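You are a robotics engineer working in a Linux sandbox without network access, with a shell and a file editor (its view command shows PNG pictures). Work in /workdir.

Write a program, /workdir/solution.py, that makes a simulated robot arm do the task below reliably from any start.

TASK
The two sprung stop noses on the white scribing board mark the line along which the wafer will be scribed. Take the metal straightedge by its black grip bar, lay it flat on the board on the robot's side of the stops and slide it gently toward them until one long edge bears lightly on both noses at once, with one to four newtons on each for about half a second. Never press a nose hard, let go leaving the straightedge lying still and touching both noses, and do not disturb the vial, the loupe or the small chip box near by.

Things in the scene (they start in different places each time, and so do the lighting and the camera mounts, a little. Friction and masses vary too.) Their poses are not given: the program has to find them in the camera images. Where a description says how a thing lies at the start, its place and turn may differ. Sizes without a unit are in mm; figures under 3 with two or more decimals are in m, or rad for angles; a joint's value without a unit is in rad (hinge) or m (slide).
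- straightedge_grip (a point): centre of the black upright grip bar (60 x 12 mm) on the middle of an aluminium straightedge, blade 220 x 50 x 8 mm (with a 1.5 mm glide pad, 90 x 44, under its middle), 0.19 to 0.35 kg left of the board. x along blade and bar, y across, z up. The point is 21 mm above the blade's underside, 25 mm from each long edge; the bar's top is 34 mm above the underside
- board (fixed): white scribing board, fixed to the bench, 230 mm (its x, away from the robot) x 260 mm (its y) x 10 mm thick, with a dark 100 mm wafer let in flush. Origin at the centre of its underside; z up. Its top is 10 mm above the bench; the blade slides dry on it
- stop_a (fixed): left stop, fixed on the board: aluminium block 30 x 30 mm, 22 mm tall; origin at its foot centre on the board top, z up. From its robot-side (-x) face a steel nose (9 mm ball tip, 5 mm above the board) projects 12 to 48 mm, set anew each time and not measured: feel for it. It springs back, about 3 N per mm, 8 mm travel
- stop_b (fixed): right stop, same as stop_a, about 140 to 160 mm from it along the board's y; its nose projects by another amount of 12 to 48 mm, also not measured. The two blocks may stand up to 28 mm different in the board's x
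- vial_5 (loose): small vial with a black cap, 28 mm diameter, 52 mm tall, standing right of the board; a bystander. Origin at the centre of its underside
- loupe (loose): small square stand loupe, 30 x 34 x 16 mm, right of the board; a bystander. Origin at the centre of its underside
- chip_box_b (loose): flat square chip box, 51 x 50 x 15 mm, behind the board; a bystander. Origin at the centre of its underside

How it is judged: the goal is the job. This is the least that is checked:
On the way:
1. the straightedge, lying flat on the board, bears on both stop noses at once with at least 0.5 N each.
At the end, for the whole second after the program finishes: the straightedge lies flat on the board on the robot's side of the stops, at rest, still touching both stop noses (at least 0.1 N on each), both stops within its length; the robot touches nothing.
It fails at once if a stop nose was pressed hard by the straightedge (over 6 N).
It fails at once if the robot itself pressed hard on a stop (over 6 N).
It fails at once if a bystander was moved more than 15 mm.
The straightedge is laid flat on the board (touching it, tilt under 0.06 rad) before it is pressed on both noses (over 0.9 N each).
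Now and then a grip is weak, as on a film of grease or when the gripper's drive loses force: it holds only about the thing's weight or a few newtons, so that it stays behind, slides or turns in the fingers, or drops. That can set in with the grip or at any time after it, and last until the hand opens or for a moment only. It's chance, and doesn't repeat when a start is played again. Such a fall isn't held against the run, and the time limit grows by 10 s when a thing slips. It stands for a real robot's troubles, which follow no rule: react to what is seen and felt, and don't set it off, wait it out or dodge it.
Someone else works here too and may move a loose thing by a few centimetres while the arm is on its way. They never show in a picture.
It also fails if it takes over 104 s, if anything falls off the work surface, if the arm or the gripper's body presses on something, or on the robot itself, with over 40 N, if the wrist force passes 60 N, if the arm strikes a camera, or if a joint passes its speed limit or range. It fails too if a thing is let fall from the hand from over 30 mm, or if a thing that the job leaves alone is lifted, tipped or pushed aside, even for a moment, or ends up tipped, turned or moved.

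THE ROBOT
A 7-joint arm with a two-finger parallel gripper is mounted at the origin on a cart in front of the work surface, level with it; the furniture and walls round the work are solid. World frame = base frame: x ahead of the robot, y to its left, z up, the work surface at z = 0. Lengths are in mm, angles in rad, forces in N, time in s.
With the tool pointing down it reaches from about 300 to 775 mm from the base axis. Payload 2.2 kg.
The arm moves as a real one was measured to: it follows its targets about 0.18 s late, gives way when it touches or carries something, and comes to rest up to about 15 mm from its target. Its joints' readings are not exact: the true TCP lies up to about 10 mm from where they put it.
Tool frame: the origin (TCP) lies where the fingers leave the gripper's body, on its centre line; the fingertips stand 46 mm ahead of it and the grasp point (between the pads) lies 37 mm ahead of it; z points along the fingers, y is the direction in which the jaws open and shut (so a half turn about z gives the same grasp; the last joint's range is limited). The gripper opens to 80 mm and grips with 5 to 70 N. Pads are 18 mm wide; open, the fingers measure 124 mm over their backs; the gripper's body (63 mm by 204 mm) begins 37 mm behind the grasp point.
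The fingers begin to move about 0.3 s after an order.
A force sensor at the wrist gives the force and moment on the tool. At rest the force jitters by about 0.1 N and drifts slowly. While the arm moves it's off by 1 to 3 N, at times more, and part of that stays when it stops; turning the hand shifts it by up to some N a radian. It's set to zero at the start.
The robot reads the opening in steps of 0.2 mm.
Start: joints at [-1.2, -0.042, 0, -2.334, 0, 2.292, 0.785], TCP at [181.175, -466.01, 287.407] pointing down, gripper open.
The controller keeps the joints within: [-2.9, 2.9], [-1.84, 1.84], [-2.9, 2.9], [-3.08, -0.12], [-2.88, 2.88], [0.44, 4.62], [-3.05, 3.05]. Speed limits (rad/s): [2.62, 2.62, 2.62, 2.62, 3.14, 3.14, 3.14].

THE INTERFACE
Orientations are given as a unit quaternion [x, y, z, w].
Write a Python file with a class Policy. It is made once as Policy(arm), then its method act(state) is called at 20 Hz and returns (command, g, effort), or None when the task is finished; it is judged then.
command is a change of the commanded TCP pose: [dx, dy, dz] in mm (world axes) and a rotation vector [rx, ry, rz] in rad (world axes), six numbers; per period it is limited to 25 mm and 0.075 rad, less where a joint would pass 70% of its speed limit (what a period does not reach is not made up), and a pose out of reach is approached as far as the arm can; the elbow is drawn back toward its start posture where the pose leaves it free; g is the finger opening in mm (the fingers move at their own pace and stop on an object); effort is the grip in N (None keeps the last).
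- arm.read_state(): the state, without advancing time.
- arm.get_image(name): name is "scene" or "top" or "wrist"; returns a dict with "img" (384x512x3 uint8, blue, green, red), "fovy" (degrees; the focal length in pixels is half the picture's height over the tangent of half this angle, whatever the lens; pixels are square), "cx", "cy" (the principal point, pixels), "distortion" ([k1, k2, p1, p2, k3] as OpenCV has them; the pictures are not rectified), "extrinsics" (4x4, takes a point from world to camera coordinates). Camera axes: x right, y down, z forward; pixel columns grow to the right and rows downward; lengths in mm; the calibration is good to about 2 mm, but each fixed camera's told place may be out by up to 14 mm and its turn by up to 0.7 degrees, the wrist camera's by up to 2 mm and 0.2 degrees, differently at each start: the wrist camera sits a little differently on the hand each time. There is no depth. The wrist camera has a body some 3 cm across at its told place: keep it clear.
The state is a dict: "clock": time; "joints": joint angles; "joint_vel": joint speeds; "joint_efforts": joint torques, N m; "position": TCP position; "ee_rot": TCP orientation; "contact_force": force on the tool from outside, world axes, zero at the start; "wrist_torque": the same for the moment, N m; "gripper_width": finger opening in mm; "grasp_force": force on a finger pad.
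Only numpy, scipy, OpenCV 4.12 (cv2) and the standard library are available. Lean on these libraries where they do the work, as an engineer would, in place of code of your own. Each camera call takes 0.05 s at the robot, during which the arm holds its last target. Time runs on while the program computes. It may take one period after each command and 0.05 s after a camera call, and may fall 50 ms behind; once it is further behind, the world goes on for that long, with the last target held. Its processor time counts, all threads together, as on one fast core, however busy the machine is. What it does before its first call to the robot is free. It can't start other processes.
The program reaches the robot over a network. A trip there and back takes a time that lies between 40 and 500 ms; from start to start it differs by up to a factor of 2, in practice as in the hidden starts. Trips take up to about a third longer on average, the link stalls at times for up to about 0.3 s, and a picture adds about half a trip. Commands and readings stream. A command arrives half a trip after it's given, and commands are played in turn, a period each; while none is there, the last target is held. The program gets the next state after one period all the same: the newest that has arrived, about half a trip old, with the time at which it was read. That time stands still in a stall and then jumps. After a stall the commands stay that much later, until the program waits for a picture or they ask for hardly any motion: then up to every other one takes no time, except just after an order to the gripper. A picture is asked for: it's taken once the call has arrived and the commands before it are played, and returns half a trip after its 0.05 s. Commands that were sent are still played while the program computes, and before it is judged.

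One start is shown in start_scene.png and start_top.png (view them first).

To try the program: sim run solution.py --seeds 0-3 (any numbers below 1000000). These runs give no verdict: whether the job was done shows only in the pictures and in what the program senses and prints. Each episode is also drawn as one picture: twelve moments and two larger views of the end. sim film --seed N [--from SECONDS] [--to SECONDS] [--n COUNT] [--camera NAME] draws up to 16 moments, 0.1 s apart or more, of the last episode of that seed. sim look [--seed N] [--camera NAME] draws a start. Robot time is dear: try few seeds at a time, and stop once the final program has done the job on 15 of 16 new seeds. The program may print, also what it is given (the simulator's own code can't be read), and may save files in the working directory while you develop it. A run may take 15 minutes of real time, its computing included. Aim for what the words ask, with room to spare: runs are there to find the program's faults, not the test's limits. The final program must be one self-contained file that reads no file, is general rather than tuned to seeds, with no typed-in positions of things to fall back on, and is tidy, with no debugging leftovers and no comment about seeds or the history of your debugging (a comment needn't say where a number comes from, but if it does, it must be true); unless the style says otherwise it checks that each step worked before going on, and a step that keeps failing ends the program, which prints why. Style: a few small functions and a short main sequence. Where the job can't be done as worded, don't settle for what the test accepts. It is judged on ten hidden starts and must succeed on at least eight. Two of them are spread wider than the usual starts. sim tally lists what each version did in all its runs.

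View /workdir/start_scene.png

View /workdir/start_top.png

```bash
cd /workdir; ls -la; sim --help; sim run --help; sim look --help; sim film --help; nproc; python3 -V
```

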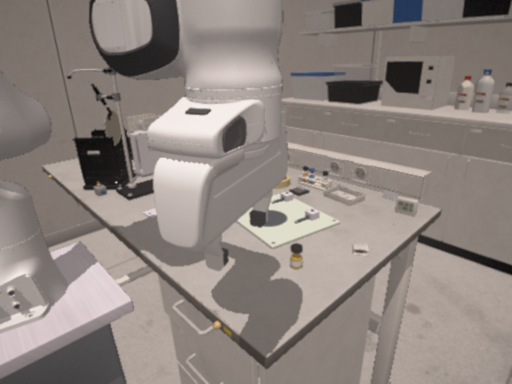

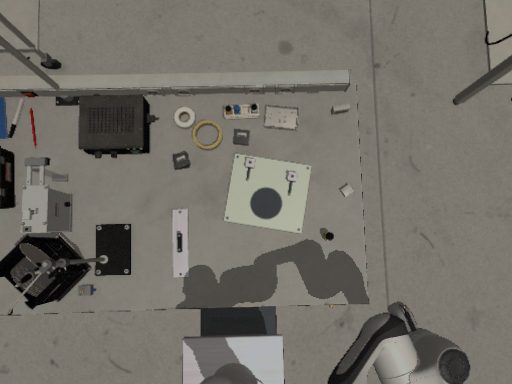

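```text
total 500
drwxr-xr-x  3 agent agent   4096 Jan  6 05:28 .
drwxr-xr-x 23 root  root    4096 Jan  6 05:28 ..
drwxr-xr-x  2 agent agent   4096 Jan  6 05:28 pics
-rw-r--r--  1 agent agent 243346 Jan  1  1970 start_scene.png
-rw-r--r--  1 agent agent 251869 Jan  1  1970 start_top.png
usage: sim [-h] {run,look,film,tally} ...

positional arguments:
  {run,look,film,tally}

options:
  -h, --help            show this help message and exit
usage: sim run [-h] [--seeds SEEDS] [--film] program

positional arguments:
  program

options:
  -h, --help     show this help message and exit
  --seeds SEEDS
  --film
usage: sim look [-h] [--seed SEED] [--camera CAMERA]

options:
  -h, --help       show this help message and exit
  --seed SEED
  --camera CAMERA
usage: sim film [-h] [--seed SEED] [--from START] [--to STOP] [--n N]
                [--camera CAMERA]

options:
  -h, --help       show this help message and exit
  --seed SEED
  --from START
  --to STOP
  --n N
  --camera CAMERA
4
Python 3.13.15
```

```bash
cd /workdir; for s in 0 1 2 3 4 5; do sim look --seed $s --camera top; done; sim look --seed 0 --camera wrist; ls pics
```

```text
picture: /workdir/pics/look_1.png
picture: /workdir/pics/look_2.png
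picture: /workdir/pics/look_3.png
picture: /workdir/pics/look_4.png
picture: /workdir/pics/look_5.png
picture: /workdir/pics/look_6.png
picture: /workdir/pics/look_7.png
look_1.png
look_2.png
look_3.png
look_4.png
look_5.png
look_6.png
look_7.png
```

```bash
cd /workdir; python3 -c "
import cv2,numpy as np
I=[cv2.imread(f'pics/look_{i}.png') for i in range(1,8)]
print([i.shape for i in I])
cv2.imwrite('m.png',np.vstack([np.hstack(I[:3]),np.hstack(I[3:6])]))"
```

View /workdir/m.png

View /workdir/pics/look_7.png

```text
[(384, 512, 3), (384, 512, 3), (384, 512, 3), (384, 512, 3), (384, 512, 3), (384, 512, 3), (384, 512, 3)]
```

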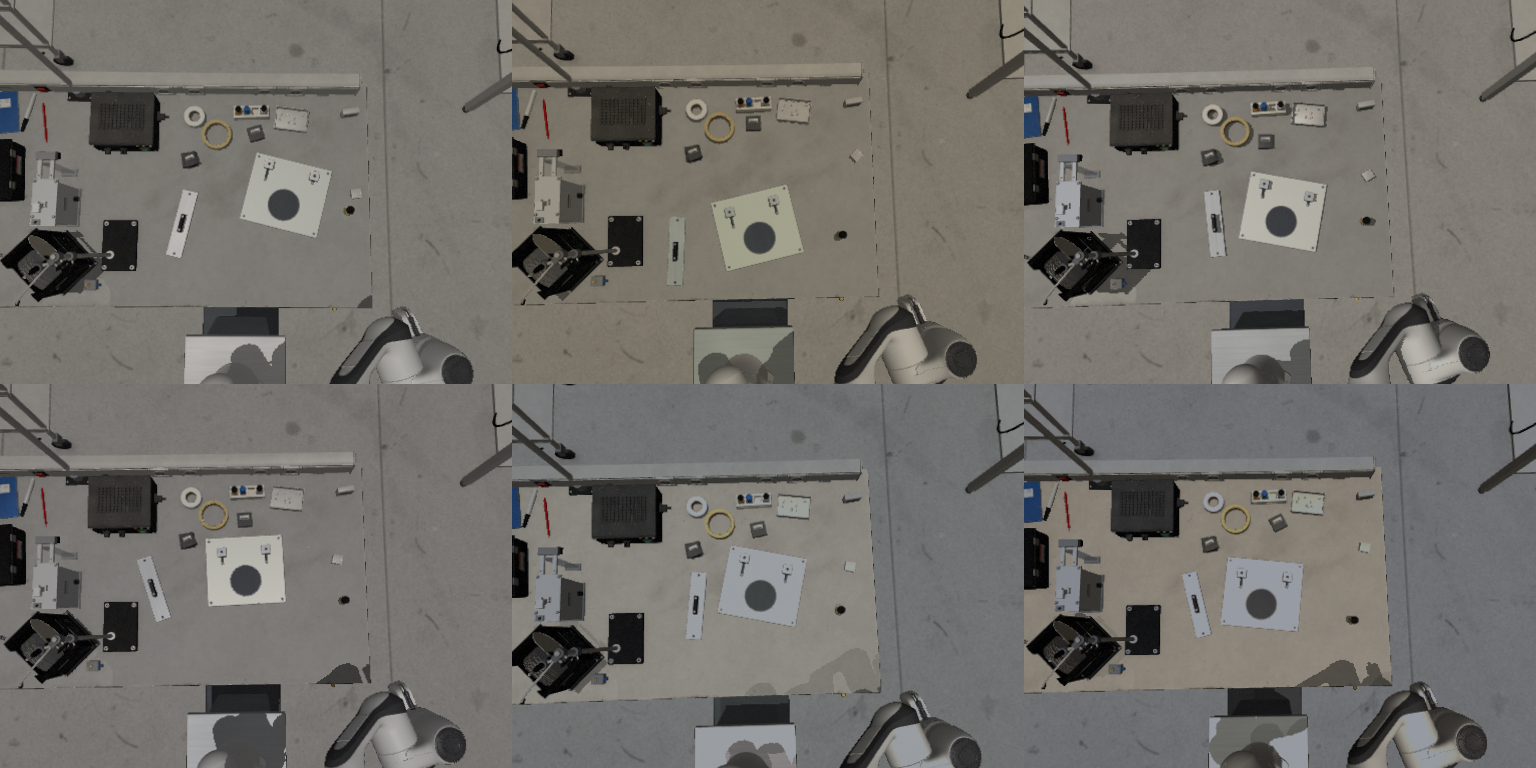

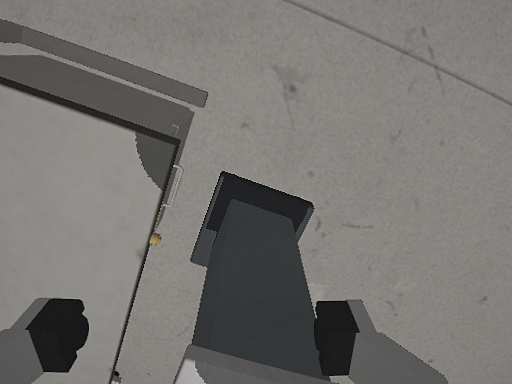

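```bash
mkdir -p /workdir/d; cd /workdir; cat > e1.py <<'E'
import numpy as np, cv2, pickle, time
from scipy.spatial.transform import Rotation as R
def down(yaw): return R.from_euler('z',yaw)*R.from_euler('x',np.pi)
class Policy:
    def __init__(s,arm):
        s.arm=arm; s.st=arm.read_state(); s.p=np.array(s.st['position'],float); s.r=R.from_quat(s.st['ee_rot']); s.g=80; s.log=[]; s.im=[]; s.gen=s.main()
    def act(s,st):
        s.st=st; s.log.append((dict(st),s.p.copy(),s.r.as_quat()))
        c=next(s.gen,None)
        if c is None:
            pickle.dump((s.log,s.im),open('d/e1_%d.pkl'%int(time.time()*1000),'wb')); return None
        return c,s.g,20
    def go(s,p,r,T):
        n=int(T*20); p0=s.p.copy(); r0=s.r; w=(r*r0.inv()).as_rotvec()
        for i in range(1,n+1):
            u=i/n; u=u*u*(3-2*u); q=p0+u*(np.array(p)-p0); rr=R.from_rotvec(u*w)*r0
            c=np.r_[q-s.p,(rr*s.r.inv()).as_rotvec()]; s.p=q; s.r=rr; yield c
    def wait(s,T):
        for i in range(int(T*20)): yield np.zeros(6)
    def snap(s,n):
        im=s.arm.get_image(n); s.im.append((n,im,s.arm.read_state())); return im
    def main(s):
        print(s.st)
        for n in ('top','scene','wrist'):
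            im=s.snap(n); print(n,{k:v for k,v in im.items() if k!='img'}, np.linalg.inv(im['extrinsics'])[:3,3])
        for p,y,T in (([420,170,260],0,3.5),([440,170,150],0,1.5),([480,-100,280],0,2),([500,-100,160],0,1.5),([500,-100,160],np.pi/2,2.5),([500,-120,90],np.pi/2,1.5)):
            yield from s.go(p,down(y),T); yield from s.wait(1.5); s.snap('wrist')
            print(s.st['clock'],np.round(s.st['position']-s.p,1),np.round((R.from_quat(s.st['ee_rot'])*s.r.inv()).as_rotvec(),3),np.round(s.st['contact_force'],2))
        s.g=30
        yield from s.go(s.p+[20,0,0],s.r,4); yield from s.wait(1.5)
        yield from s.go(s.p+[-5,0,0],s.r,5); yield from s.wait(1.5)
        s.snap('scene'); s.snap('top')
E
sim run e1.py --seeds 0; ls d
```

```text
seed 0: ran (37.89 s)
  peaks (forces smoothed over 0.04 s; joint_speed as a share of its limit): {'wrist_N': 0.71, 'joint_speed': 0.29}
  printed:
    {'clock': 0.0, 'joints': array([-1.20012033e+00, -4.26154812e-02,  1.38839079e-04, -2.33748901e+00,
           -1.54280620e-07,  2.29231272e+00,  7.85438239e-01]), 'joint_vel': array([-0.00347687, -0.00121435, -0.00291847,  0.00033611,  0.00162297,
            0.00578734,  0.00050232]), 'joint_efforts': array([-2.22994775e-02, -2.68320437e+01, -4.00829914e-02,  2.11163171e+01,
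            4.67240913e-01,  2.38405883e+00,  1.13875518e-02]), 'position': array([ 180.76308478, -464.9255403 ,  286.426026  ]), 'ee_rot': array([ 8.25328515e-01, -5.64651399e-01, -1.05848755e-03, -7.20450621e-04]), 'contact_force': array([0., 0., 0.]), 'wrist_torque': array([-0.00165366, -0.00106965, -0.00248737]), 'grasp_force': 0.0, 'gripper_width': 80.608}
    top {'fovy': 46.66290356558922, 'cx': 253.21523180212614, 'cy': 191.17756898149418, 'distortion': array([0.04558532, 0.        , 0.        , 0.        , 0.        ]), 'extrinsics': array([[-3.04247598e-03, -9.99994668e-01,  1.18596361e-03,
            -5.32788243e+01],
           [-9.92042984e-01,  2.86900864e-03, -1.25866937e-01,
             6.17163165e+02],
           [ 1.25862863e-01, -1.55947401e-03, -9.92046424e-01,
             1.41010287e+03],
           [ 0.00000000e+00,  0.00000000e+00,  0.00000000e+00,
             1.00000000e+00]])} [ 434.6107049   -52.85016788 1476.63112951]
    scene {'fovy': 60.86288386556234, 'cx': 255.34462181086633, 'cy': 194.36735972530906, 'distortion': array([-0.04076003,  0.        ,  0.        ,  0.        ,  0.        ]), 'extrinsics': array([[ 7.11634987e-01, -7.01618955e-01, -3.61453697e-02,
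            -4.80059558e+02],
           [-2.90937130e-01, -2.47479340e-01, -9.24180482e-01,
             1.96438574e+02],
           [ 6.39477311e-01,  6.68195195e-01, -3.80241962e-01,
             6.19108840e+02],
           [ 0.00000000e+00,  0.00000000e+00,  0.00000000e+00,
             1.00000000e+00]])} [   2.87239567 -701.88994864  399.6039257 ]
    wrist {'fovy': 59.645700216700874, 'cx': 249.4362799913113, 'cy': 194.5069611695015, 'distortion': array([-0.07339807,  0.        ,  0.        ,  0.        ,  0.        ]), 'extrinsics': array([[-9.31841745e-01, -3.62864891e-01, -1.79737589e-04,
            -1.83704571e+01],
           [-3.37715815e-01,  8.67077187e-01,  3.66231049e-01,
             4.16983539e+02],
           [-1.32736543e-01,  3.41330080e-01, -9.30523931e-01,
             5.20684277e+02],
           [ 0.00000000e+00,  0.00000000e+00,  0.00000000e+00,
             1.00000000e+00]])} [ 192.81740799 -545.94811382  331.7935594 ]
    5.75 [-7.7 -4.3 -0.4] [0.004 0.01  0.013] [-2.04 -0.93 -0.05]
    9.0333 [-6.4 -4.2 -0.2] [-0.002  0.011  0.014] [-1.97 -0.87  0.35]
    12.8167 [-1.1  0.5 -7.2] [-0.013 -0.005 -0.013] [-1.93 -0.63 -0.16]
    16.1 [-6.9  1.7 -0.4] [-0.01   0.012 -0.01 ] [-1.78 -0.75  0.23]
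    20.3833 [-6.7  2.   0.1] [ 0.004  0.008 -0.017] [-1.35 -3.21  0.04]
    23.6667 [-7.1  2.   0.9] [ 0.001  0.016 -0.011] [-1.56 -3.25 -0.1 ]
seed 0 drawn, picture: /workdir/pics/film_1_0.png
1 run
e1_1799213432259.pkl
```

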